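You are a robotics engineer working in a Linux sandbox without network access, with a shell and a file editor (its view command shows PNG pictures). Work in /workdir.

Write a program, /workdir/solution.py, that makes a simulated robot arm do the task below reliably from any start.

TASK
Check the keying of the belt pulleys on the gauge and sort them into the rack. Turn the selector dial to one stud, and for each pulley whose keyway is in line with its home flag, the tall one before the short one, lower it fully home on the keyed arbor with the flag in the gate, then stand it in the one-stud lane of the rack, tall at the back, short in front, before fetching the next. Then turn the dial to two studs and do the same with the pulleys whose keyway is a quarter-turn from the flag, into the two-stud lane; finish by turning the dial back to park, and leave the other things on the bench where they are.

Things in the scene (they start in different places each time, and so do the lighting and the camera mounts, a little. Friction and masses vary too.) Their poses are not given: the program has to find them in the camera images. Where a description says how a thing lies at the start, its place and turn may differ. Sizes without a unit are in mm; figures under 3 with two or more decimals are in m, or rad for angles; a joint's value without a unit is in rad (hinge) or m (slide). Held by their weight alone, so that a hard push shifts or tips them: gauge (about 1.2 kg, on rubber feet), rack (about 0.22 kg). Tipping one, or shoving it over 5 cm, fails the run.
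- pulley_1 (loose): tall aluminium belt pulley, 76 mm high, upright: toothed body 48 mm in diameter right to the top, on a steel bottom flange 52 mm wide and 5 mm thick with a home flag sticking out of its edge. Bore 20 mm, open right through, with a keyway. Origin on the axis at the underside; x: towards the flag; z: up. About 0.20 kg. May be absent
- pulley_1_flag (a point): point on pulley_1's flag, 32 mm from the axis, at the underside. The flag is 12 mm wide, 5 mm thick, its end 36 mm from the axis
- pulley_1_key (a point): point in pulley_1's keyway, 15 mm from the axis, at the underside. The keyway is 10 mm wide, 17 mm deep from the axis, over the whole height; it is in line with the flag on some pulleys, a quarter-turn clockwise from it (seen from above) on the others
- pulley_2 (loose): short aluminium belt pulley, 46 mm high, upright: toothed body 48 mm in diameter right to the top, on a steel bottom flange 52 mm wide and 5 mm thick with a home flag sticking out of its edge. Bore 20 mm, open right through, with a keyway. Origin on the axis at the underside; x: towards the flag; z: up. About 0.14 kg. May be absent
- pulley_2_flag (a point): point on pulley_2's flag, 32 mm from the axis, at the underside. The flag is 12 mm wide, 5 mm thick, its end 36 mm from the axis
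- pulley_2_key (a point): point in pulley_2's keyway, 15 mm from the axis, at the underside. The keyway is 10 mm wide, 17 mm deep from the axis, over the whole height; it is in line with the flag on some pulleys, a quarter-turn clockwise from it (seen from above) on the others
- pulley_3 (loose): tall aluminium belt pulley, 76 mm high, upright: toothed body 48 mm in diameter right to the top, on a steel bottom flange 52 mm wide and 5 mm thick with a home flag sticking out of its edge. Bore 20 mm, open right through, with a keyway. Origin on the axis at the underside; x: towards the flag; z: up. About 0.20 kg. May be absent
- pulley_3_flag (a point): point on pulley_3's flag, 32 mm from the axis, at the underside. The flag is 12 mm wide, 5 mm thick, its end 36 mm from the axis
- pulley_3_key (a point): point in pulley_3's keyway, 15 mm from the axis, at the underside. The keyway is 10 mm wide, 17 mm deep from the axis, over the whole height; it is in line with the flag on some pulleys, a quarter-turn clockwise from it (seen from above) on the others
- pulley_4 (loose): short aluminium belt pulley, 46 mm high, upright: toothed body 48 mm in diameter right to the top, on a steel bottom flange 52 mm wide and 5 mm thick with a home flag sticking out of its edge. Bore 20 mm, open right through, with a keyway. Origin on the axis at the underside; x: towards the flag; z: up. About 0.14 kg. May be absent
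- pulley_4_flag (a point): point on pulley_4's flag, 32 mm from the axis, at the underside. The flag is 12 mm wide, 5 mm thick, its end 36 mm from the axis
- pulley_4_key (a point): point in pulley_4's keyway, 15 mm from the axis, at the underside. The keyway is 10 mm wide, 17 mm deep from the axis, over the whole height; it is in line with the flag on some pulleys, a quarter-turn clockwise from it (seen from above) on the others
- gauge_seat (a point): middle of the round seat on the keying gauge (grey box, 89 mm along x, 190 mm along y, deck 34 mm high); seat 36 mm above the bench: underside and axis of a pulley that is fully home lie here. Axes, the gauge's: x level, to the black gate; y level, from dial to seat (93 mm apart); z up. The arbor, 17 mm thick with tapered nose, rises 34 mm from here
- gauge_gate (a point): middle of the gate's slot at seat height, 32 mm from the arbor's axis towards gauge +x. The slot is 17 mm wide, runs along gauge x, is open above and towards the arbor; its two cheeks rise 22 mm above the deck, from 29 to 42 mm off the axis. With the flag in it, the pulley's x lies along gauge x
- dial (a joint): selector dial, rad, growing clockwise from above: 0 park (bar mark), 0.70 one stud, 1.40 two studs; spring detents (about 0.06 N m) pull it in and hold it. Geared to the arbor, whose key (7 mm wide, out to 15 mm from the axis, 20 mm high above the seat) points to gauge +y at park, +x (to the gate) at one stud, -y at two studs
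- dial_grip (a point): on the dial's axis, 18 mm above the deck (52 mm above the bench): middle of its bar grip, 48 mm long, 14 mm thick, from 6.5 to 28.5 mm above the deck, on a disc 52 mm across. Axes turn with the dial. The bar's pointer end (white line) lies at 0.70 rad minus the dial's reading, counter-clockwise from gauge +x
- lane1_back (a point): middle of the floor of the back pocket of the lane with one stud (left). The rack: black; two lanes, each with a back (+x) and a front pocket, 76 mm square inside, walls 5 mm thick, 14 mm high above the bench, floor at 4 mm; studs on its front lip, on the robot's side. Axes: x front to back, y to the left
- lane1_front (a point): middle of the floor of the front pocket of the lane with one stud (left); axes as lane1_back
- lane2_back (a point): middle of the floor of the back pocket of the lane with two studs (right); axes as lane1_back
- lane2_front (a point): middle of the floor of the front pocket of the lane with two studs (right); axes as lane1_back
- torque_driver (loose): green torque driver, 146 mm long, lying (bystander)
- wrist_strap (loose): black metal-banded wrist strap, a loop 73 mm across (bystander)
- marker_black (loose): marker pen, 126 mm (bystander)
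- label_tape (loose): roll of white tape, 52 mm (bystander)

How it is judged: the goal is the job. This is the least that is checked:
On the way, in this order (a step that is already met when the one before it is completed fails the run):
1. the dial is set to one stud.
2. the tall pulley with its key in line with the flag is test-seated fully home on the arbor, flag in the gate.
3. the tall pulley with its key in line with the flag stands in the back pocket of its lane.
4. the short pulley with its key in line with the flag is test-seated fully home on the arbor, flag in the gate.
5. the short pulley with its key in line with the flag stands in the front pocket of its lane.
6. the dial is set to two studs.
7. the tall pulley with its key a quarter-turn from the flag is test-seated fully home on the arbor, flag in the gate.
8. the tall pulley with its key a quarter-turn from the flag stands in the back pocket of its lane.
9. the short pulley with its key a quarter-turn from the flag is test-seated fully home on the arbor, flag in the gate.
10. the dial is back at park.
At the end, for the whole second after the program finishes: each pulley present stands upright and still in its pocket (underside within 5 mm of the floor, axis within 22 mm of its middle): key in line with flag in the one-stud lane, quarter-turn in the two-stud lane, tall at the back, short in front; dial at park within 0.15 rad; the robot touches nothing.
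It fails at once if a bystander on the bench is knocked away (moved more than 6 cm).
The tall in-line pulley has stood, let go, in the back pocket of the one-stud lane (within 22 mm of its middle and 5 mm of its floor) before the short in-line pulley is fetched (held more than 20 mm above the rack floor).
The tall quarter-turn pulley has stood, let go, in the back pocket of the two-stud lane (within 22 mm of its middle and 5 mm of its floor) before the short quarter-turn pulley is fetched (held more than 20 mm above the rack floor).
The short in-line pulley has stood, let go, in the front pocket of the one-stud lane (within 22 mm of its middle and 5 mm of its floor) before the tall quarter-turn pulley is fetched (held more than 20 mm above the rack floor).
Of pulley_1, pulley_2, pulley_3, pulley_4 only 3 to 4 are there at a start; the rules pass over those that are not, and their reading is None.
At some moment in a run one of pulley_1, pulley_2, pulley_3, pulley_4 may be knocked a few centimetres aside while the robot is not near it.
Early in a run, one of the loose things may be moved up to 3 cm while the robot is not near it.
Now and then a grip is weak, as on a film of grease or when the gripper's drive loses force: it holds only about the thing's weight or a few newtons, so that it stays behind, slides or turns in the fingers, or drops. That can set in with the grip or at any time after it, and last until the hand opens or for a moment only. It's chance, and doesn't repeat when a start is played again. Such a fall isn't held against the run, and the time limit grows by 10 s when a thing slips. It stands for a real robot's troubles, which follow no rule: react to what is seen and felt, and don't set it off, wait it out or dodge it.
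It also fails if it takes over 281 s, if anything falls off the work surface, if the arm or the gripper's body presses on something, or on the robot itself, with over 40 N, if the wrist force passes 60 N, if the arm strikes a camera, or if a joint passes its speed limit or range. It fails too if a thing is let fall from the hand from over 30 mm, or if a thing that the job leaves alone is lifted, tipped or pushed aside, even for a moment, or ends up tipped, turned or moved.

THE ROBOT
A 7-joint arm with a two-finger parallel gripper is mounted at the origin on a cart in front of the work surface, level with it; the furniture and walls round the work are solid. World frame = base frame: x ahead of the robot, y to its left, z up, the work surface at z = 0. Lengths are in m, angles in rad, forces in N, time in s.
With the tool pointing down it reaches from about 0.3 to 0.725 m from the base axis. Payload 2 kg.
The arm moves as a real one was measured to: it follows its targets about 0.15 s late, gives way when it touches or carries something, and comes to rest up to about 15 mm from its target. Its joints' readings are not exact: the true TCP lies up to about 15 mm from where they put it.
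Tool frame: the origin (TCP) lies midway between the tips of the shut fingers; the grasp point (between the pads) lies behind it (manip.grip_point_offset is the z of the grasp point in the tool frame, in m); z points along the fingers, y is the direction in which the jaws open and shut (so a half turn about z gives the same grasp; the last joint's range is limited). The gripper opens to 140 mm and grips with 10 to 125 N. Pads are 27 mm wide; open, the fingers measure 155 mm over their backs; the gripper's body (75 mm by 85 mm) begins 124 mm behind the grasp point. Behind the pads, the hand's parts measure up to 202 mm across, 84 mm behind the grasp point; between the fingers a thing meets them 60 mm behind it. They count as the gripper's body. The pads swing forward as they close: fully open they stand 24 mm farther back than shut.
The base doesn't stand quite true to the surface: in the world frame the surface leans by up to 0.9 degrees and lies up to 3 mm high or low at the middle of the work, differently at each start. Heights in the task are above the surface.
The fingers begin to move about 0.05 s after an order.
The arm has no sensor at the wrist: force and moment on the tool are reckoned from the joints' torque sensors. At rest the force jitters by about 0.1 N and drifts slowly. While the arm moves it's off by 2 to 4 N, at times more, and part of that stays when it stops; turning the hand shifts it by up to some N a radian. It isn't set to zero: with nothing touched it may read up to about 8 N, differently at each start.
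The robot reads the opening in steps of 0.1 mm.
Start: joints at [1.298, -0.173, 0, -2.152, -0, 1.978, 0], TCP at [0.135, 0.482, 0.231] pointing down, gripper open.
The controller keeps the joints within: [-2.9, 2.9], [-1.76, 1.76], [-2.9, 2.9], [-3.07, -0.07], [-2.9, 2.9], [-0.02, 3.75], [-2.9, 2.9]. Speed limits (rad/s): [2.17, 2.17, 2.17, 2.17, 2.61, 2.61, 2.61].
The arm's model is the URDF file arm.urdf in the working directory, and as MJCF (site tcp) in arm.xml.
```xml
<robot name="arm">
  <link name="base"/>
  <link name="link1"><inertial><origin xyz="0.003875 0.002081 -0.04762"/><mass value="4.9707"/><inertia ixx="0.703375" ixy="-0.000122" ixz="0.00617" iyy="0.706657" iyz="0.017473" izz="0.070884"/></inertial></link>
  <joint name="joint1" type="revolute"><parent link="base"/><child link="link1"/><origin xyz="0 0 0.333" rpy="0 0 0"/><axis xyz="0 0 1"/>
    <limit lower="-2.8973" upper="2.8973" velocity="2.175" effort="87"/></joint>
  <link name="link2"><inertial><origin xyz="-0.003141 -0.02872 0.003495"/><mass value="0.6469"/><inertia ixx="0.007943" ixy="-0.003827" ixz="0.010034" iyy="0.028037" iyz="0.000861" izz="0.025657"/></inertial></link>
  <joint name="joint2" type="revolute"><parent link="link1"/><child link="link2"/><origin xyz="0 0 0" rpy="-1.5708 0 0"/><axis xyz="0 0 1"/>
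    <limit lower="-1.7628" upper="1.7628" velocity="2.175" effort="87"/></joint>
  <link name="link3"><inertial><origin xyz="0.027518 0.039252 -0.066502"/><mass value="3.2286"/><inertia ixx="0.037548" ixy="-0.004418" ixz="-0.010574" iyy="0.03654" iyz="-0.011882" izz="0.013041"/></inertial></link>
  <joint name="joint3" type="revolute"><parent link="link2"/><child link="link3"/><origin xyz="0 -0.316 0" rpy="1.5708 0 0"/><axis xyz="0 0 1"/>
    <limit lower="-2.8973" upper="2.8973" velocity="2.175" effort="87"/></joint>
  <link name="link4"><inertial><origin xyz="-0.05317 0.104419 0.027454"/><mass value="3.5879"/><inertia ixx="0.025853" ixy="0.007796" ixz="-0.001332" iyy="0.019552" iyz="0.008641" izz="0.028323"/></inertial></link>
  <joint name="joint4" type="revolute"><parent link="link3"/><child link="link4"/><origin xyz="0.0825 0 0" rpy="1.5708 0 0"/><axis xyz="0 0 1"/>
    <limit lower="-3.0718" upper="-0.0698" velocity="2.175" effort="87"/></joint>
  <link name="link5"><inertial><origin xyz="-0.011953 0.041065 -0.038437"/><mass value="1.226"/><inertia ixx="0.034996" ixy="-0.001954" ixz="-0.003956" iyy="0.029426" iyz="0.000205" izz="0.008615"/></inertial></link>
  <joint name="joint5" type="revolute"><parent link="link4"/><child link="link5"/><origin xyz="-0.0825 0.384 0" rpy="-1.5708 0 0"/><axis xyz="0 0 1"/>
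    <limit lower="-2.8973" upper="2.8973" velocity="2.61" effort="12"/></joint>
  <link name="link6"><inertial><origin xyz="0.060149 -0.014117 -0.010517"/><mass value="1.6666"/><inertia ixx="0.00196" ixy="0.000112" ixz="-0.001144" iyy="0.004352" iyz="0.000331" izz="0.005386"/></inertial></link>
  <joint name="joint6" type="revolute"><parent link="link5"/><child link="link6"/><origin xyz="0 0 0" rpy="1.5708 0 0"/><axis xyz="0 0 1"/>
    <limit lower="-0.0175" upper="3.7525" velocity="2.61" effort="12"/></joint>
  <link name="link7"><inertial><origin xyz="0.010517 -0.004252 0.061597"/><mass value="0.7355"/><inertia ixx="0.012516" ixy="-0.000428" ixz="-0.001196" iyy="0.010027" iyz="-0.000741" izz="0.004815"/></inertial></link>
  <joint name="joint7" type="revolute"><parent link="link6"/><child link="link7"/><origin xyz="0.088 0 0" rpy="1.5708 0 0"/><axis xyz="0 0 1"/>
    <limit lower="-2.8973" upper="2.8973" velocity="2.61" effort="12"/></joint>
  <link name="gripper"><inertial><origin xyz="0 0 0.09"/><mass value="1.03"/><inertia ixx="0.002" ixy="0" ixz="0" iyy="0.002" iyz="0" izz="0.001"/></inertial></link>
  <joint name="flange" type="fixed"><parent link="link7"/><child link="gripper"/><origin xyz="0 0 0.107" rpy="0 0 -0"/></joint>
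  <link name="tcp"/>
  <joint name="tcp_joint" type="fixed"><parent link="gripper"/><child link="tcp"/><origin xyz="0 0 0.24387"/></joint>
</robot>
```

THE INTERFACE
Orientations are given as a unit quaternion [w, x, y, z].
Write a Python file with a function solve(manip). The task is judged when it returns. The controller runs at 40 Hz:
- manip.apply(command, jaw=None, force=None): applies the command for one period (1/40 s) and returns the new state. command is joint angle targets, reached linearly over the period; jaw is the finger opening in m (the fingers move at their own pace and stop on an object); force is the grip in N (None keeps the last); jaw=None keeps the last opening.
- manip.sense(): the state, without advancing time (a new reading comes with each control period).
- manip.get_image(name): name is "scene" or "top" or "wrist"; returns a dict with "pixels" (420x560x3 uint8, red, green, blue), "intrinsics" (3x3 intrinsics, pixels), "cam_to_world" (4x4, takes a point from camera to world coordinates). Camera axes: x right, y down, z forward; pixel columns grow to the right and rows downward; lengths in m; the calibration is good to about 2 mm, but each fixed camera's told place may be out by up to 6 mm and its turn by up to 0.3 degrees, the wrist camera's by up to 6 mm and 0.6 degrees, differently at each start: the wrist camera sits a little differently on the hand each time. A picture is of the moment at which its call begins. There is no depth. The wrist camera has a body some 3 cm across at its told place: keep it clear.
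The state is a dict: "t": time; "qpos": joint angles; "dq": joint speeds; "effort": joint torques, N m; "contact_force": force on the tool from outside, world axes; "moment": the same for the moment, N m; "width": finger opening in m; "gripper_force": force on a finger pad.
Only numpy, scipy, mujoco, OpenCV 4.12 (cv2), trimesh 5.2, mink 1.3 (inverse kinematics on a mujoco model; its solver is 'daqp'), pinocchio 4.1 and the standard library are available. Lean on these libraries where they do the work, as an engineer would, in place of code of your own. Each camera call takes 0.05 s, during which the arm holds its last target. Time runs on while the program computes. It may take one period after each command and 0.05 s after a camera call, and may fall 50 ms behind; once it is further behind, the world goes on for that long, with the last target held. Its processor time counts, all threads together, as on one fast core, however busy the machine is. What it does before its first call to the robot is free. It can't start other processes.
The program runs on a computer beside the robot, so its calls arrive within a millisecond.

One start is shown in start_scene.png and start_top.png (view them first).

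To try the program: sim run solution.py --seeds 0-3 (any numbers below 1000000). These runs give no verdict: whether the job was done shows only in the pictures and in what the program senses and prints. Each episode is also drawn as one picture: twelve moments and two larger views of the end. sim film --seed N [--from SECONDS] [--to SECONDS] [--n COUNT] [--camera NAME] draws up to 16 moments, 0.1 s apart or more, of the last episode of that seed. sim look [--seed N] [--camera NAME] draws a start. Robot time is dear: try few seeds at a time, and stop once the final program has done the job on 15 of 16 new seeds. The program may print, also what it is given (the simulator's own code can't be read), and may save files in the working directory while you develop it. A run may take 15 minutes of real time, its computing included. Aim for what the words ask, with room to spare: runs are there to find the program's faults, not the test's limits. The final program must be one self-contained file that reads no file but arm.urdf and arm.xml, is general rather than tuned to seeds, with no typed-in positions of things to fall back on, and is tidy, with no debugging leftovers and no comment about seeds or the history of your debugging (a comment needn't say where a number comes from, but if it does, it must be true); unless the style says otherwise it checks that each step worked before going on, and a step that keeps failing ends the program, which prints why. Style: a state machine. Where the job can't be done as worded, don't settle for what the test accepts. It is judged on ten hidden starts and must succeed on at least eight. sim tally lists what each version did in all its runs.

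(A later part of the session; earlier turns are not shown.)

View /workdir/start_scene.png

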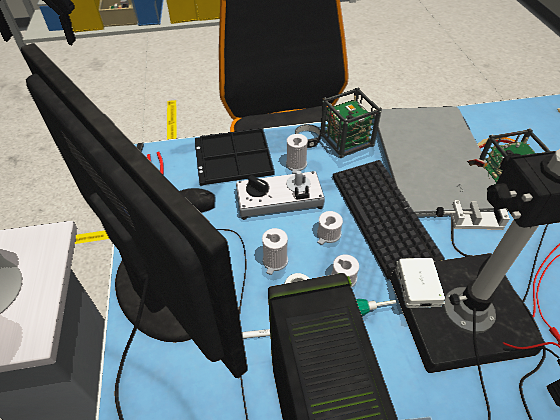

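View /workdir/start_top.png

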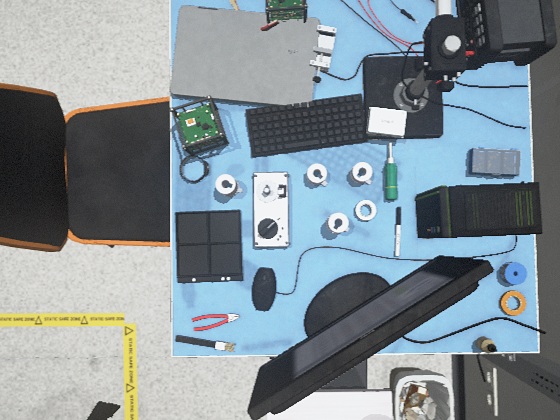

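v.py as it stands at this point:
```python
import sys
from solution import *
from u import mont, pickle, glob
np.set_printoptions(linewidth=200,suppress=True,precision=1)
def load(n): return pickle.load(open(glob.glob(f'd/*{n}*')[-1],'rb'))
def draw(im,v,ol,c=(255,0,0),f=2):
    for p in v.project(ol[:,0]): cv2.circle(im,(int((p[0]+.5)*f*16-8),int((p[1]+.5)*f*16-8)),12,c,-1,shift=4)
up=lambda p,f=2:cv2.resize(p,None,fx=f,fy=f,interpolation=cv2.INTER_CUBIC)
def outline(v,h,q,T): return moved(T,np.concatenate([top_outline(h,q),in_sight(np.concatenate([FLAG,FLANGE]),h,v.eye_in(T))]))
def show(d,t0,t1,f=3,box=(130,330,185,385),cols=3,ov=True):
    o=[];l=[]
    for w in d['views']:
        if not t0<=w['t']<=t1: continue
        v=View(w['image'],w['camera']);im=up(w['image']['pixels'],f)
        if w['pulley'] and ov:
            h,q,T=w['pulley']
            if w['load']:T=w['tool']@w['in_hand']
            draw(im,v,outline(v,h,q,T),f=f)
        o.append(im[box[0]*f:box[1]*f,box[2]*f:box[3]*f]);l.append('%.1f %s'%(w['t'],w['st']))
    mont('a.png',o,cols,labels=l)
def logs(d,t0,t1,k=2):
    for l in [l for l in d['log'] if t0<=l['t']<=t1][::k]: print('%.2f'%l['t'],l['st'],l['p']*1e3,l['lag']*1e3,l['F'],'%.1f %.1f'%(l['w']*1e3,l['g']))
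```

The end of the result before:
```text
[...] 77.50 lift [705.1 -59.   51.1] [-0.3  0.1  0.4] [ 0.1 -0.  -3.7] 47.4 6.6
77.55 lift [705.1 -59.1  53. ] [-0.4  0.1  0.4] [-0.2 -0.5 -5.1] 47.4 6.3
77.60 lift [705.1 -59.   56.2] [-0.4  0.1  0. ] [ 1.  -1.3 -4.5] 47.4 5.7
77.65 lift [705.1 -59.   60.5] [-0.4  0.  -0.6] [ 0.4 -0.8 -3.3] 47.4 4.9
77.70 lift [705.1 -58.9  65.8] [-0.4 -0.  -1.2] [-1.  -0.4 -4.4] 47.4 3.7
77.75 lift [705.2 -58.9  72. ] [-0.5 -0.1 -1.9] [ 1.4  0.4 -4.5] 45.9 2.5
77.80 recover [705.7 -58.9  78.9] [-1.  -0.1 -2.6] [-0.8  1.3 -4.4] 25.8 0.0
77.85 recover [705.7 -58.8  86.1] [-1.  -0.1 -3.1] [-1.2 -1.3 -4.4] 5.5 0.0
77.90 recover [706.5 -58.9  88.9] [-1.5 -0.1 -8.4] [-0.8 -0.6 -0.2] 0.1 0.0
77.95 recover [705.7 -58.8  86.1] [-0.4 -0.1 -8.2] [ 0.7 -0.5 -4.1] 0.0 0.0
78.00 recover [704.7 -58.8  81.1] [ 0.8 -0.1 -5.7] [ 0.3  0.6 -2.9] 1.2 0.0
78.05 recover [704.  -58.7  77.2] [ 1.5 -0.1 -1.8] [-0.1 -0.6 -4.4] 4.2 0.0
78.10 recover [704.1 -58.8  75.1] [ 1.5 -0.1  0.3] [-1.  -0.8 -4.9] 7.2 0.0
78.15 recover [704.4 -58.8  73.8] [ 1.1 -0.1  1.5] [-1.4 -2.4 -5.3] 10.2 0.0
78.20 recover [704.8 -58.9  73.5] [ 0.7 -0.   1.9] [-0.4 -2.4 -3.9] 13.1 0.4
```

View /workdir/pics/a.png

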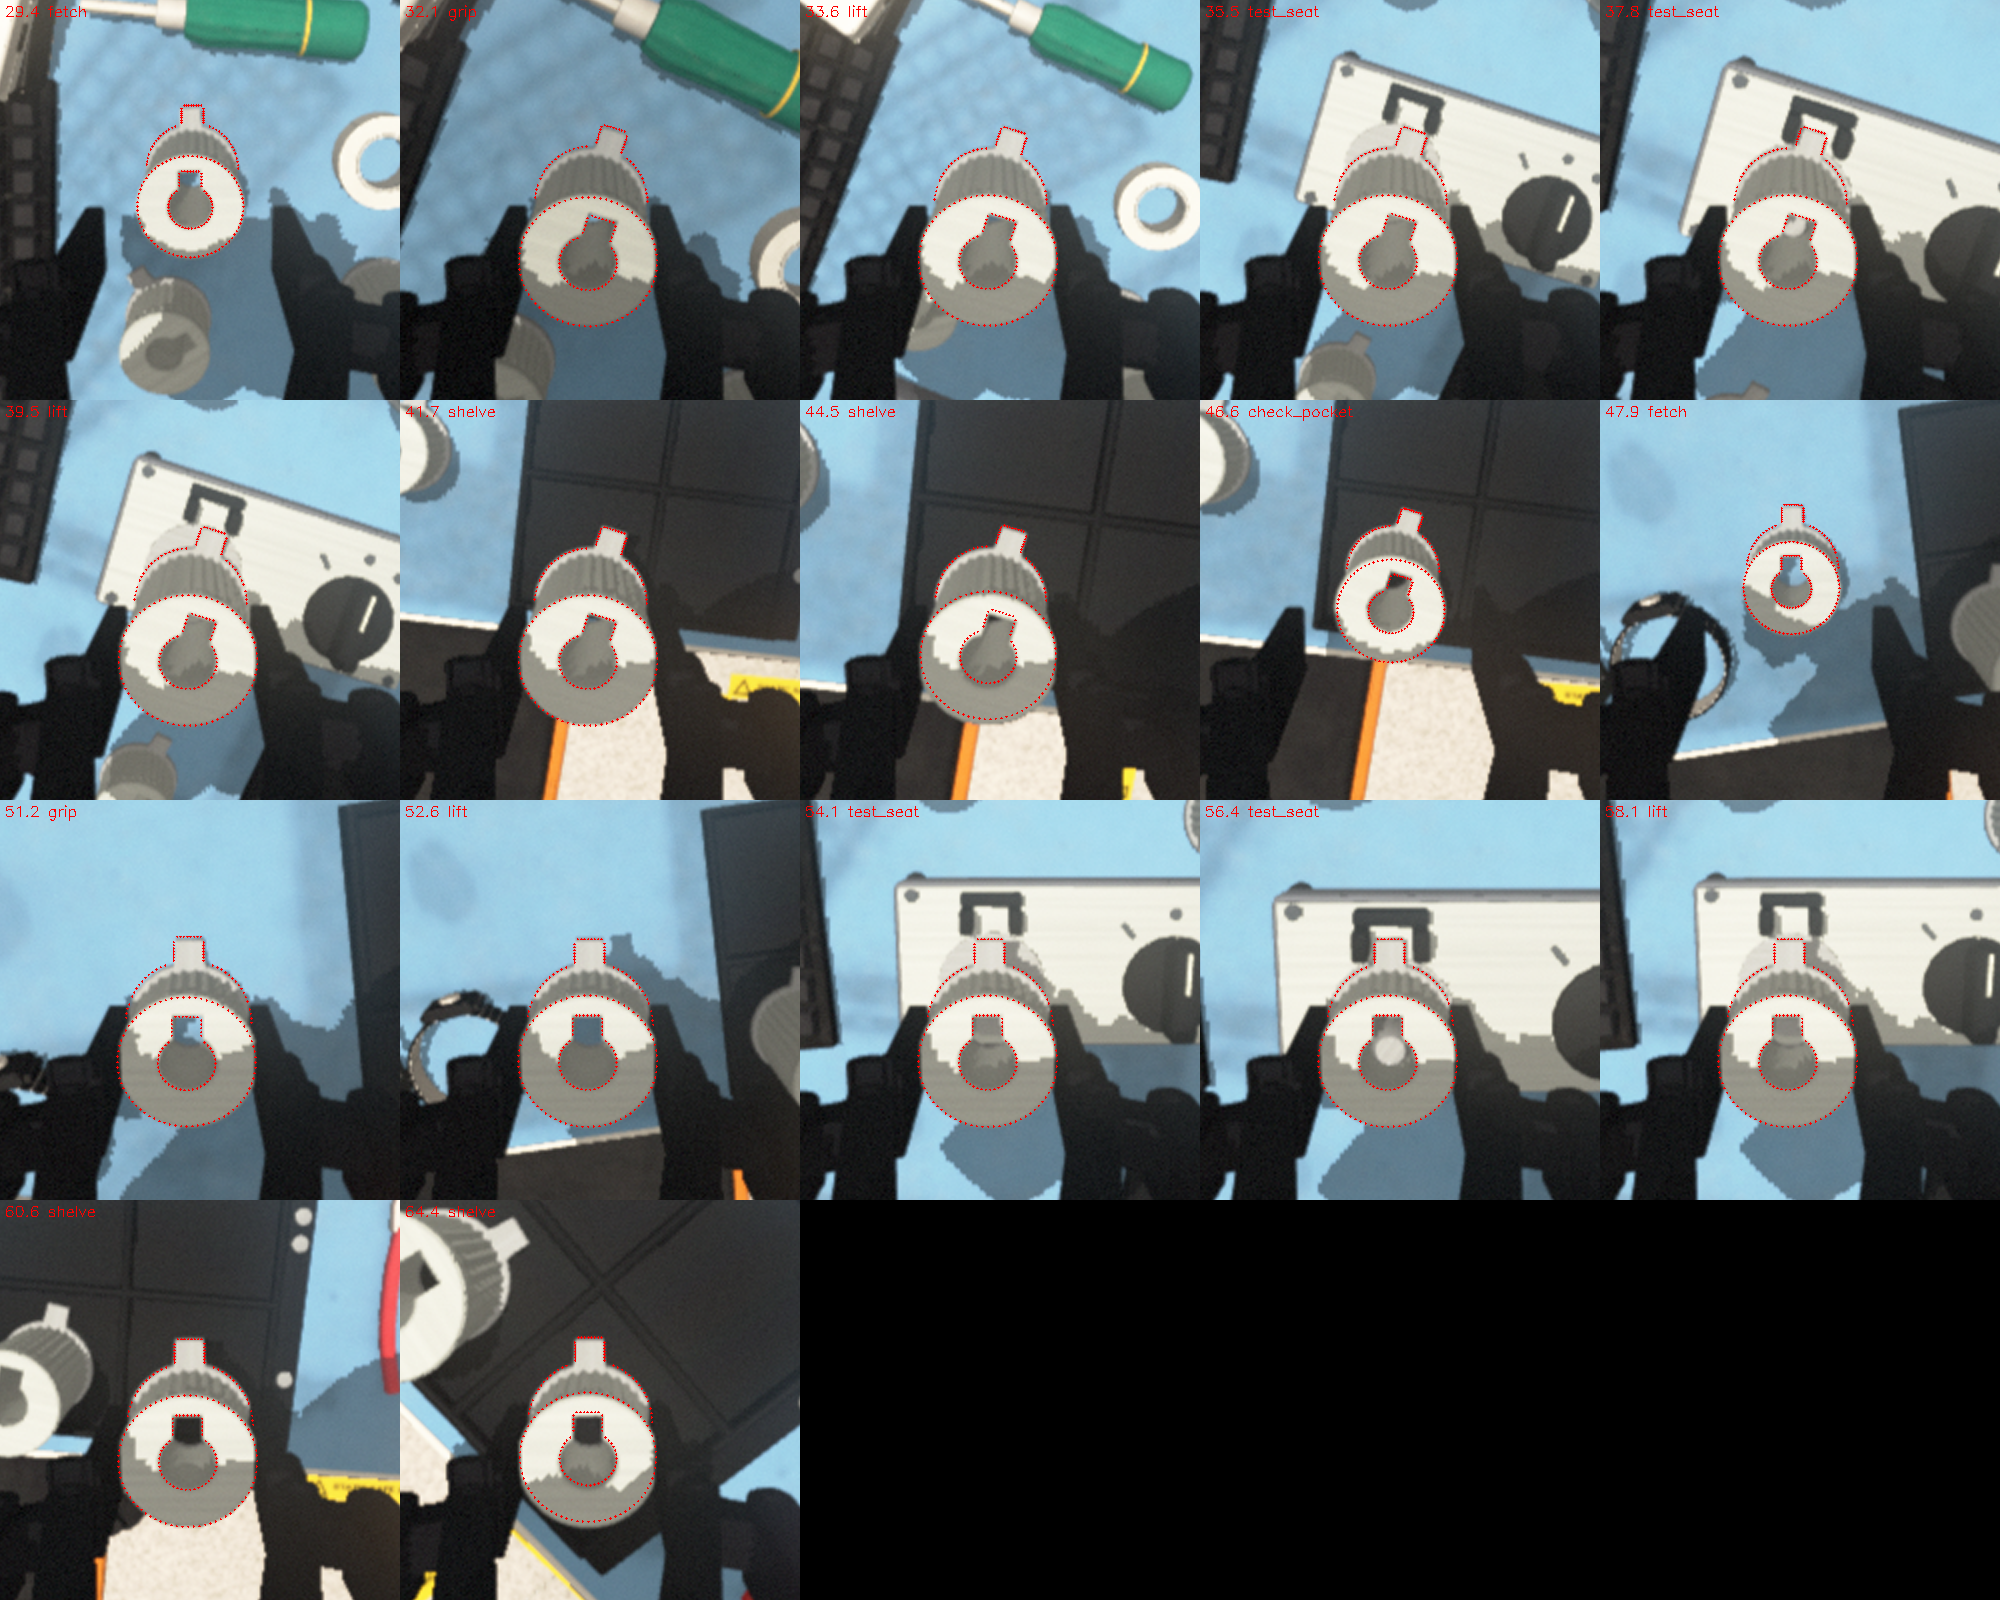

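```bash
cd /workdir; cat > t6.py <<'E'
from v import *
class P: pass
def slide_new(v,h,q,held):
    top=top_outline(h,q);n=len(arc((0,0),BODY_R,h,True))
    eye=v.eye_in(held);near=top[:n][top[:n,1]@eye/np.linalg.norm(eye[:2])>.3]
    ol=np.concatenate([near,top[n:]])
    sl=np.arange(-45,25)*MM
    sc=np.array([v.support(v.metal,moved(held@pose([0,0,s]),ol),4).mean() for s in sl])
    T=held@pose([0,0,sl[sc.argmax()]])
    f,T=v.refine(v.metal,ol,T,[0,.001,.004,0,0,.05])
    D=np.linalg.inv(held)@T
    return sc.max(),sl[sc.argmax()]*1e3,D[2,3]*1e3,f*100,yaw_of(D)*100, np.sort(sc[abs(sl-sl[sc.argmax()])>.008])[-1]*100
for n in (53235,54880,51435):
    d=load(n);ih=None
    for w in d['views']:
        if w['load']:
            if w['st']=='lift' and not w['pulley'][2][2,3]>.02: ih=w['in_hand']
            h,q,_=w['pulley'];v=View(w['image'],w['camera'])
            r=slide_new(v,h,q,w['tool']@ih)
            print('%.1f %-10s %d'%(w['t'],w['st'],h*1e3),'%.2f'%r[0],np.array(r[1:]),'tilt hand',w['tool'][:2,2]*1e3,'in',ih[:2,2]*1e3,ih[:3,3]*1e3)
E
python t6.py;  python -c "
from v import *
d=load(51435);show(d,100.5,103.5,f=2,box=(60,330,150,420))"
```

View /workdir/pics/a.png

```text
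32.5 lift       76 0.78 [-1.  -0.3 84.4  0.1 32.2] tilt hand [-0.2  0.5] in [-13.1   1.2] [ 0.4 -0.6 50. ]
34.6 test_seat  76 0.67 [ 2.  -0.9 81.1  2.1 36. ] tilt hand [-0.  -0.6] in [-13.1   1.2] [ 0.4 -0.6 50. ]
36.9 test_seat  76 0.63 [ 2.  -0.5 81.9  0.9 27.4] tilt hand [ 2.5 -0.3] in [-13.1   1.2] [ 0.4 -0.6 50. ]
38.7 lift       76 0.68 [ 2.  -0.8 81.   0.2 36. ] tilt hand [-1.2 -0.6] in [-13.1   1.2] [ 0.4 -0.6 50. ]
40.6 shelve     76 0.79 [-1.  -0.1 83.9  0.3 37. ] tilt hand [1.2 0. ] in [-13.1   1.2] [ 0.4 -0.6 50. ]
43.3 shelve     76 0.79 [-1.  -0.3 83.1  0.2 33.7] tilt hand [1.8 0.6] in [-13.1   1.2] [ 0.4 -0.6 50. ]
52.5 lift       46 0.77 [-2.  -0.2 81.8  1.  48.5] tilt hand [-0.1  0.5] in [-21.9   3.4] [ 0.6 -0.6 20.1]
53.9 test_seat  46 0.54 [ 2.  -0.9 72.3  1.9 33.6] tilt hand [-0.1  0.4] in [-21.9   3.4] [ 0.6 -0.6 20.1]
56.6 test_seat  46 0.76 [ 1.   1.1 84.2  8.7 38.4] tilt hand [1.6 0.3] in [-21.9   3.4] [ 0.6 -0.6 20.1]
58.4 lift       46 0.49 [ 3.   0.5 72.4 11.3 35.3] tilt hand [-1.   0.2] in [-21.9   3.4] [ 0.6 -0.6 20.1]
60.7 shelve     46 0.75 [-1.   1.2 82.9 12.1 46.6] tilt hand [0.7 0.2] in [-21.9   3.4] [ 0.6 -0.6 20.1]
64.4 shelve     46 0.73 [ 0.   0.9 86.7 12.5 48.7] tilt hand [6.5 3.5] in [-21.9   3.4] [ 0.6 -0.6 20.1]
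80.0 lift       76 0.63 [-6.  -4.2 80.  23.6 28.6] tilt hand [0.1 0.5] in [-13.5   1.6] [ 0.7 -0.6 50.2]
89.2 lift       76 0.72 [ 0.  -0.1 80.9 -1.7 27.3] tilt hand [-0.1  0.5] in [-15.5  -3.5] [ 0.7 -0.3 50.1]
90.6 test_seat  76 0.77 [ 0.  -0.6 89.4 -2.8 22.3] tilt hand [1. 0.] in [-15.5  -3.5] [ 0.7 -0.3 50.1]
92.9 test_seat  76 0.76 [ 0.  -0.7 89.9 -1.8 21.5] tilt hand [ 2.1 -0.2] in [-15.5  -3.5] [ 0.7 -0.3 50.1]
94.6 lift       76 0.75 [ 0.  -0.7 88.7 -2.3 19.6] tilt hand [-1.2 -0.4] in [-15.5  -3.5] [ 0.7 -0.3 50.1]
96.6 shelve     76 0.76 [ 0.  -0.1 85.3 -2.3 30.8] tilt hand [2.5 0.5] in [-15.5  -3.5] [ 0.7 -0.3 50.1]
99.4 shelve     76 0.72 [ 0.  -0.4 84.3 -2.5 29.6] tilt hand [4.5 0.7] in [-15.5  -3.5] [ 0.7 -0.3 50.1]
107.6 lift       46 0.79 [-1.  -0.5 85.9 -1.  37.6] tilt hand [0.2 0.3] in [-19.7   0.4] [ 0.5 -0.4 20.1]
109.0 test_seat  46 0.66 [ 1.  -0.7 75.8 -2.4 31.1] tilt hand [-1.9 -0.2] in [-19.7   0.4] [ 0.5 -0.4 20.1]
111.3 test_seat  46 0.81 [ 0.  -0.3 85.4 -1.2 34.3] tilt hand [1.9 0.2] in [-19.7   0.4] [ 0.5 -0.4 20.1]
113.0 lift       46 0.66 [ 1.  -0.6 80.4 -2.5 38.1] tilt hand [-1.2 -0. ] in [-19.7   0.4] [ 0.5 -0.4 20.1]
115.0 shelve     46 0.77 [ 0.   0.3 87.2 -1.7 30.4] tilt hand [-1.1 -1.3] in [-19.7   0.4] [ 0.5 -0.4 20.1]
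118.8 shelve     46 0.72 [ 0.   0.2 85.2 -0.2 36.5] tilt hand [3.3 1.2] in [-19.7   0.4] [ 0.5 -0.4 20.1]
33.6 lift       76 0.92 [ 0.  -0.2 93.  -0.9 40.2] tilt hand [-0.4  0. ] in [-21.7  -3. ] [ 0.9 -0.1 49.7]
35.5 test_seat  76 0.91 [-1.  -0.5 94.7 -1.2 47. ] tilt hand [ 0.2 -1.3] in [-21.7  -3. ] [ 0.9 -0.1 49.7]
37.8 test_seat  76 0.89 [-1.  -0.4 94.4 -0.2 40.2] tilt hand [ 2.4 -0.3] in [-21.7  -3. ] [ 0.9 -0.1 49.7]
39.5 lift       76 0.91 [-1.  -0.4 94.4 -0.9 47.4] tilt hand [-1. -1.] in [-21.7  -3. ] [ 0.9 -0.1 49.7]
41.7 shelve     76 0.90 [-1.  -0.4 93.  -1.  40.4] tilt hand [1.1 0.1] in [-21.7  -3. ] [ 0.9 -0.1 49.7]
44.5 shelve     76 0.91 [ 0.  -0.5 93.1 -0.8 45.5] tilt hand [2.2 1.1] in [-21.7  -3. ] [ 0.9 -0.1 49.7]
52.6 lift       46 0.89 [ 0.  -0.1 91.9  0.3 51. ] tilt hand [0.3 0.5] in [-34.5   1.6] [ 0.9 -0.3 19.2]
54.1 test_seat  46 0.90 [ 0.  -0.3 91.2  2.6 44.1] tilt hand [-1.3  0.5] in [-34.5   1.6] [ 0.9 -0.3 19.2]
56.4 test_seat  46 0.91 [ 0.  -0.2 94.   0.7 40.6] tilt hand [1.8 0.9] in [-34.5   1.6] [ 0.9 -0.3 19.2]
58.1 lift       46 0.89 [ 0.  -0.3 92.   2.5 42.5] tilt hand [-1.2  0.1] in [-34.5   1.6] [ 0.9 -0.3 19.2]
60.6 shelve     46 0.90 [ 0.  -0.2 91.9  0.9 48.2] tilt hand [ 1.4 -0.3] in [-34.5   1.6] [ 0.9 -0.3 19.2]
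64.4 shelve     46 0.92 [ 0.  -0.2 92.5  0.8 43.8] tilt hand [3.6 2.1] in [-34.5   1.6] [ 0.9 -0.3 19.2]
80.8 lift       76 0.89 [ 0.  -0.1 91.4 -1.7 37. ] tilt hand [-0.5 -0.2] in [-18.1   2.6] [ 0.6 -0.5 49.7]
82.3 test_seat  76 0.90 [ 0.  -0.2 91.7 -4.  32.6] tilt hand [-0.8 -1.4] in [-18.1   2.6] [ 0.6 -0.5 49.7]
84.7 test_seat  76 0.90 [ 0.  -0.1 90.8 -3.7 33.9] tilt hand [ 2.2 -0.4] in [-18.1   2.6] [ 0.6 -0.5 49.7]
86.4 lift       76 0.91 [ 0.  -0.3 91.4 -4.1 31.2] tilt hand [-1.3 -1.3] in [-18.1   2.6] [ 0.6 -0.5 49.7]
88.8 shelve     76 0.87 [ 0.  -0.4 91.7 -2.9 29.8] tilt hand [ 2.3 -0.6] in [-18.1   2.6] [ 0.6 -0.5 49.7]
92.4 shelve     76 0.87 [ 0.  -0.1 91.  -2.6 34.7] tilt hand [7.4 3.3] in [-18.1   2.6] [ 0.6 -0.5 49.7]
101.5 lift       46 0.90 [ 0.  -0.4 90.6 -3.5 22.8] tilt hand [ 0.6 -0. ] in [-33.9  -3.1] [ 0.7 -0.1 19.5]
102.9 test_seat  46 0.89 [ 0.  -0.4 89.6 -4.6 36.3] tilt hand [ 1.1 -0.5] in [-33.9  -3.1] [ 0.7 -0.1 19.5]
105.2 test_seat  46 0.89 [ 0.  -0.4 93.7 -4.5 31.3] tilt hand [ 2.6 -0. ] in [-33.9  -3.1] [ 0.7 -0.1 19.5]
106.9 lift       46 0.89 [ 0.  -0.3 92.2 -4.6 37.4] tilt hand [-1.1 -1. ] in [-33.9  -3.1] [ 0.7 -0.1 19.5]
109.1 shelve     46 0.90 [ 1.   0.1 93.4 -3.1 31.7] tilt hand [-0.9 -1.2] in [-33.9  -3.1] [ 0.7 -0.1 19.5]
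112.8 shelve     46 0.91 [ 0.  -0.5 92.8 -3.2 28. ] tilt hand [3.3 1.5] in [-33.9  -3.1] [ 0.7 -0.1 19.5]
32.2 lift       76 0.95 [ 0.   0.2 94.3 -0.  59.8] tilt hand [-0.3  0.9] in [-11.2   1.8] [ 0.8 -0.2 50.4]
33.6 test_seat  76 0.92 [-1.  -0.  89.6 -0.8 49.1] tilt hand [-0.4 -0.1] in [-11.2   1.8] [ 0.8 -0.2 50.4]
36.1 test_seat  76 0.94 [ 0.  -0.2 92.4 -0.2 51.7] tilt hand [3.2 0.2] in [-11.2   1.8] [ 0.8 -0.2 50.4]
37.8 lift       76 0.92 [-1.  -0.1 89.7 -1.  48.8] tilt hand [-1.4 -0.3] in [-11.2   1.8] [ 0.8 -0.2 50.4]
39.7 shelve     76 0.96 [-1.  -0.2 95.2 -0.3 55.5] tilt hand [1.8 0.4] in [-11.2   1.8] [ 0.8 -0.2 50.4]
42.4 shelve     76 0.96 [ 0.  -0.2 95.8 -0.  57. ] tilt hand [2.3 0.9] in [-11.2   1.8] [ 0.8 -0.2 50.4]
51.6 lift       46 0.93 [ 0.  -0.1 91.6 -0.2 47.9] tilt hand [0.2 0.6] in [-23.4   0.9] [ 0.7 -0.  20.1]
52.9 test_seat  46 0.81 [-2.   0.2 89.9  0.  58.9] tilt hand [ 0.2 -0.1] in [-23.4   0.9] [ 0.7 -0.  20.1]
55.2 test_seat  46 0.96 [ 0.   0.5 97.1  0.1 49.9] tilt hand [ 2.2 -0.2] in [-23.4   0.9] [ 0.7 -0.  20.1]
57.0 lift       46 0.82 [-2.   0.4 90.7 -0.2 59.9] tilt hand [-1.  -0.4] in [-23.4   0.9] [ 0.7 -0.  20.1]
59.2 shelve     46 0.96 [ 0.   0.3 97.3  0.5 56.5] tilt hand [ 0.7 -0.4] in [-23.4   0.9] [ 0.7 -0.  20.1]
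62.8 shelve     46 0.91 [ 0.  -0.6 92.4  2.1 44.4] tilt hand [7.  4.1] in [-23.4   0.9] [ 0.7 -0.  20.1]
87.8 lift       76 0.96 [ 0.   0.1 91.6  0.4 48.1] tilt hand [-0.3  0.2] in [-11.4   0.9] [ 0.9 -0.2 50.4]
89.7 test_seat  76 0.95 [ 0.  -0.1 93.1 -0.  44.9] tilt hand [ 2.3 -0.7] in [-11.4   0.9] [ 0.9 -0.2 50.4]
92.0 test_seat  76 0.95 [-1.  -0.  95.5 -0.3 33.5] tilt hand [ 3.2 -0.1] in [-11.4   0.9] [ 0.9 -0.2 50.4]
93.8 lift       76 0.95 [-1.  -0.2 93.4 -0.  38.3] tilt hand [-1.2 -0.6] in [-11.4   0.9] [ 0.9 -0.2 50.4]
95.4 shelve     76 0.88 [-2.  -2.3 86.8 -4.  34.1] tilt hand [ 1.7 -0.3] in [-11.4   0.9] [ 0.9 -0.2 50.4]
98.3 shelve     76 0.87 [-2.  -1.9 88.1 -4.  31.2] tilt hand [4.7 0.5] in [-11.4   0.9] [ 0.9 -0.2 50.4]
108.3 lift       46 0.91 [ 0.   0.1 93.2  1.  41.2] tilt hand [0.1 0.6] in [-20.8  -3.7] [ 1.  -0.2 20.7]
109.7 test_seat  46 0.87 [-1.   0.  89.5 -0.6 49.7] tilt hand [-0.9  0.5] in [-20.8  -3.7] [ 1.  -0.2 20.7]
112.0 test_seat  46 0.89 [-1.   0.2 92.8 -0.7 44.1] tilt hand [2.9 0.8] in [-20.8  -3.7] [ 1.  -0.2 20.7]
113.8 lift       46 0.87 [-1.   0.1 90.5  0.3 50.2] tilt hand [-1.6  0.4] in [-20.8  -3.7] [ 1.  -0.2 20.7]
116.4 shelve     46 0.87 [-1.  -0.8 88.1 -1.9 30.2] tilt hand [-1.8 -1.5] in [-20.8  -3.7] [ 1.  -0.2 20.7]
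120.2 shelve     46 0.90 [ 1.  -0.3 91.1 -1.8 30.4] tilt hand [3.4 1.3] in [-20.8  -3.7] [ 1.  -0.2 20.7]
```

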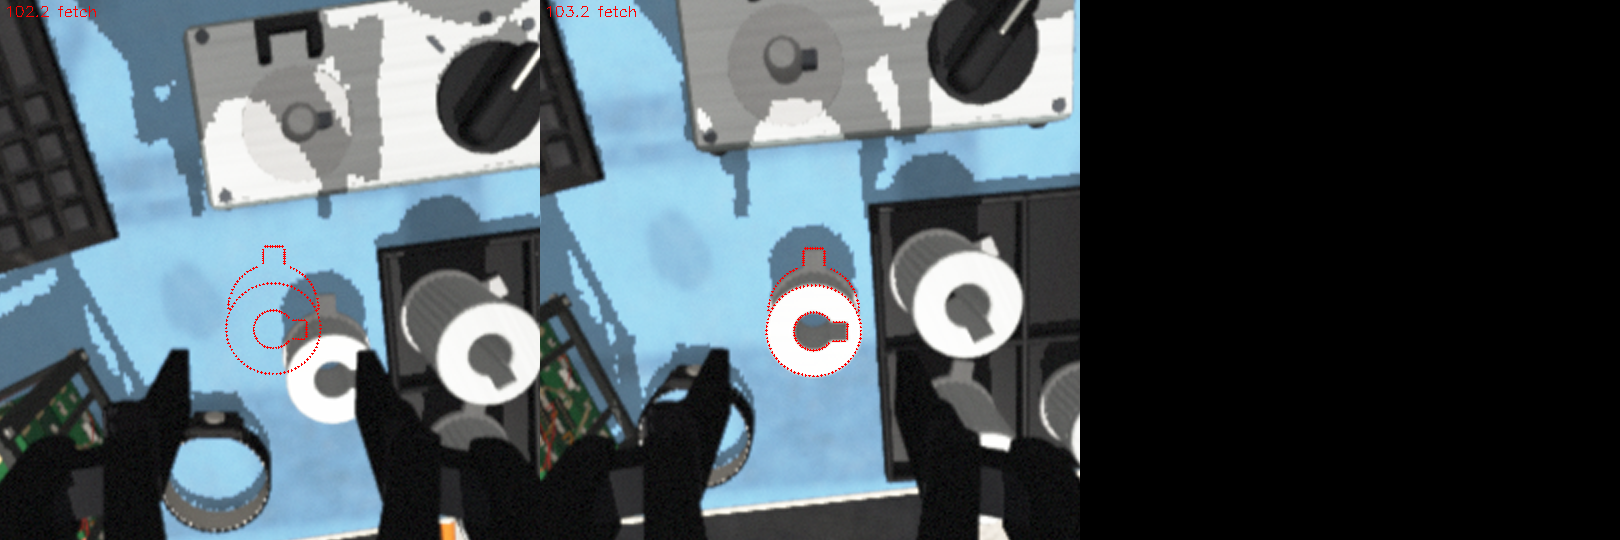

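```bash
cd /workdir; python -c "
from v import *
d=load(53235);logs(d,54.6,57.6,2);show(d,50,61,f=3,box=(150,310,205,365),cols=3)
for n in (53235,54880,51435):
  d=load(n);L=d['log'];last=None
  for l in L:
    if l['load']:
      if last is None or abs(l['w']-last)>.00015: print('%.2f %s %.1f %.1f'%(l['t'],l['st'],l['w']*1e3,l['g']),end=' | '); last=l['w']
    else: last=None
  print()
"
```

View /workdir/pics/a.png

```text
54.60 test_seat [651.4 142.3  97.9] [-0.4 -0.3  0.2] [ 0.9  2.8 -5.9] 47.0 39.7
54.65 test_seat [651.4 142.3  98.1] [-0.3 -0.3  0. ] [ 1.   2.5 -5.4] 47.0 39.7
54.70 test_seat [651.4 142.3  98.1] [-0.4 -0.3 -0.1] [ 1.2  2.4 -5.6] 47.0 39.7
54.75 test_seat [651.1 142.2  97.8] [-0.  -0.2 -0.4] [ 0.9  2.8 -5.4] 47.0 39.7
54.80 test_seat [650.7 142.1  96.4] [ 0.3 -0.1 -0.8] [ 0.   2.9 -3.8] 47.0 39.7
54.85 test_seat [650.6 142.1  93.9] [ 0.5 -0.1 -1. ] [ 1.5  2.5 -4.7] 47.0 39.7
54.90 test_seat [650.6 142.   90.5] [ 0.5 -0.  -0.7] [ 0.3  4.3 -6.3] 47.0 39.7
54.95 test_seat [650.6 142.   87.1] [ 0.5  0.  -0.2] [-0.3  2.  -6.2] 47.0 39.7
55.00 test_seat [650.6 142.   84.1] [0.4 0.  0.1] [ 0.5  2.  -7. ] 47.0 39.7
55.05 test_seat [650.7 141.9  81.5] [0.4 0.  0.3] [ 2.1  4.  -6.5] 47.0 39.7
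55.10 test_seat [650.9 142.   79.4] [0.2 0.  0.3] [ 0.8  1.9 -5.7] 47.0 39.7
55.15 test_seat [651.  142.   77.6] [0.1 0.  0.1] [ 2.5  1.2 -7.1] 47.0 39.7
55.20 test_seat [651.1 142.   76.1] [-0.1 -0.  -0.1] [ 1.1  3.1 -5.4] 47.0 39.7
55.25 test_seat [651.2 142.   74.5] [-0.1 -0.  -0.2] [ 0.7  4.  -5.1] 47.0 39.7
55.30 test_seat [651.1 142.   73.1] [-0.  -0.  -0.3] [ 3.3  4.  -5.9] 47.0 39.7
55.35 test_seat [651.  141.9  71.6] [ 0.1  0.1 -0.4] [ 1.4  3.5 -4.4] 47.0 39.7
55.40 test_seat [650.9 141.9  70.1] [ 0.2  0.1 -0.3] [ 2.   3.1 -5.6] 47.0 39.7
55.45 test_seat [650.8 141.8  68.6] [ 0.3  0.1 -0.3] [ 2.2  2.9 -4.8] 47.0 39.7
55.50 test_seat [650.8 141.8  67. ] [ 0.3  0.2 -0.3] [ 1.1  2.2 -4.4] 47.0 39.7
55.55 test_seat [650.8 141.8  65.6] [ 0.2  0.1 -0.3] [ 1.3  2.9 -4.7] 47.0 39.7
55.60 test_seat [651.  141.8  64.1] [ 0.1  0.2 -0.3] [ 2.2  1.8 -5.2] 47.0 39.7
55.65 test_seat [651.1 141.9  62.6] [-0.   0.1 -0.4] [ 1.2  0.6 -4. ] 47.0 39.7
55.70 test_seat [651.1 141.8  61.1] [-0.1  0.1 -0.3] [ 0.3  0.4 -5.1] 47.0 39.7
55.75 test_seat [651.2 141.8  59.5] [-0.1  0.2 -0.3] [ 1.2  1.6 -4.6] 47.0 39.7
55.80 test_seat [651.1 141.8  57.9] [ 0.   0.2 -0.2] [ 0.3  1.4 -6.3] 47.0 39.8
55.85 test_seat [651.4 141.8  57.3] [-0.3  0.2 -1. ] [ 0.   2.8 -1.9] 47.0 40.0
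55.90 test_seat [651.5 141.9  57.3] [-0.4  0.1 -2.5] [-0.1  3.4 -2. ] 47.0 40.0
55.95 test_seat [651.5 141.9  57.2] [-0.4  0.1 -3.9] [-0.7  2.8 -1. ] 47.0 40.0
56.00 test_seat [651.7 141.9  57.1] [-0.6  0.1 -5.3] [ 0.8  2.7 -0.4] 47.0 39.7
56.05 test_seat [651.4 141.8  56.5] [-0.4  0.1 -6.3] [-0.6  2.5  0.5] 46.9 39.2
56.10 test_seat [650.5 141.7  55.7] [ 0.6  0.3 -6.8] [-2.   1.2 -0.8] 46.9 39.2
56.15 test_seat [650.1 141.6  55.3] [ 0.9  0.3 -7.7] [-3.   0.4  3.8] 46.8 39.5
56.20 test_seat [650.1 141.7  55.2] [ 1.   0.3 -8.9] [-2.7  0.4  3.9] 46.8 39.6
56.25 test_seat [650.6 141.8  56.1] [ 0.4  0.2 -8.8] [ -1.6   1.3 -10.3] 46.8 39.9
56.30 test_seat [650.2 141.8  55.1] [ 0.9  0.2 -7.9] [-4.3  1.3 13.8] 46.8 41.7
56.35 test_seat [650.7 141.8  56. ] [ 0.4  0.1 -7.9] [-1.5  1.6 -8.7] 46.8 40.0
56.40 test_seat [650.3 141.8  55.3] [ 0.7  0.2 -8.3] [-3.3  2.7  7.2] 46.8 41.1
56.45 test_seat [650.5 141.8  55.7] [ 0.5  0.1 -7.7] [-2.3  2.6 -2.7] 46.8 40.3
56.50 test_seat [650.5 141.8  55.3] [ 0.6  0.2 -7.3] [-4.3  1.5  6.9] 46.8 41.0
56.55 test_seat [650.5 141.8  55.3] [ 0.6  0.2 -7.3] [-3.7  1.8  7.9] 46.8 41.1
56.60 test_seat [650.5 141.8  55.3] [ 0.6  0.2 -7.3] [-3.9  1.9  8.2] 46.8 41.1
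56.70 test_seat [650.4 141.8  55.4] [ 0.7  0.2 -7.4] [-2.1  3.   5.5] 46.8 40.9
56.75 test_seat [650.4 141.8  55.4] [ 0.7  0.2 -7.3] [-2.1  2.9  5.3] 46.8 40.9
56.80 test_seat [650.3 141.8  55.4] [ 0.7  0.2 -7.3] [-2.2  2.9  5.3] 46.8 40.9
56.85 test_seat [650.4 141.8  55.4] [ 0.7  0.2 -7.4] [-2.1  2.7  5.3] 46.8 40.9
56.90 test_seat [650.4 141.8  55.4] [ 0.7  0.2 -7.4] [-2.1  2.7  5.6] 46.8 40.9
56.95 test_seat [650.4 141.8  55.4] [ 0.7  0.2 -7.4] [-2.2  2.8  5.4] 46.8 40.9
57.00 test_seat [650.4 141.8  55.4] [ 0.7  0.2 -7.3] [-2.3  2.8  5.5] 46.8 40.9
57.05 test_seat [650.4 141.8  55.4] [ 0.7  0.2 -7.3] [-2.2  2.8  5.4] 46.8 40.9
57.10 test_seat [650.4 141.8  55.4] [ 0.7  0.2 -7.4] [-2.1  2.8  5.4] 46.8 40.9
57.15 test_seat [650.3 141.8  55.4] [ 0.7  0.2 -7.3] [-2.2  2.9  5.5] 46.8 40.9
57.20 test_seat [650.4 141.8  55.4] [ 0.7  0.2 -7.4] [-2.2  2.8  5.6] 46.8 40.9
57.25 test_seat [650.4 141.8  55.4] [ 0.7  0.2 -7.3] [-2.2  2.8  5.5] 46.8 40.9
57.30 test_seat [650.4 141.8  55.4] [ 0.7  0.2 -7.3] [-2.4  2.9  5.5] 46.8 40.9
57.35 test_seat [650.7 141.9  56. ] [ 0.2  0.1 -6.7] [-0.9  3.1 -5.7] 46.8 40.0
57.40 test_seat [650.6 141.8  55.8] [ 0.1  0.1 -4.1] [-1.   4.3 -4.1] 46.8 40.1
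57.45 lift [650.6 141.8  55.7] [-0.1 -0.  -1.5] [-0.8  2.7 -1.8] 46.8 40.2
57.50 lift [650.3 141.8  55.2] [0.  0.  0.2] [-3.   2.4  8.8] 46.8 41.1
57.55 lift [650.1 141.8  55.9] [0.2 0.  0. ] [ 2.2  3.  -5.7] 46.8 40.0
57.60 lift [650.2 141.8  57. ] [ 0.2 -0.   0.5] [ 0.2  2.3 -7.6] 46.8 40.0
31.16 lift 47.0 39.9 | 51.17 lift 47.0 39.8 | 56.12 test_seat 46.8 39.9 | 78.58 lift 46.8 39.9 | 78.96 lift 45.3 46.5 | 87.78 lift 46.1 39.9 | 106.22 lift 46.2 39.8 | 
32.20 lift 47.2 39.9 | 51.23 lift 46.4 40.1 | 79.42 lift 46.9 39.8 | 100.16 lift 46.2 40.0 | 
30.78 lift 46.9 39.9 | 50.18 lift 46.1 39.8 | 77.30 lift 47.4 6.7 | 77.75 lift 45.9 2.5 | 86.40 lift 46.6 39.9 | 106.94 lift 45.9 40.0 |
```

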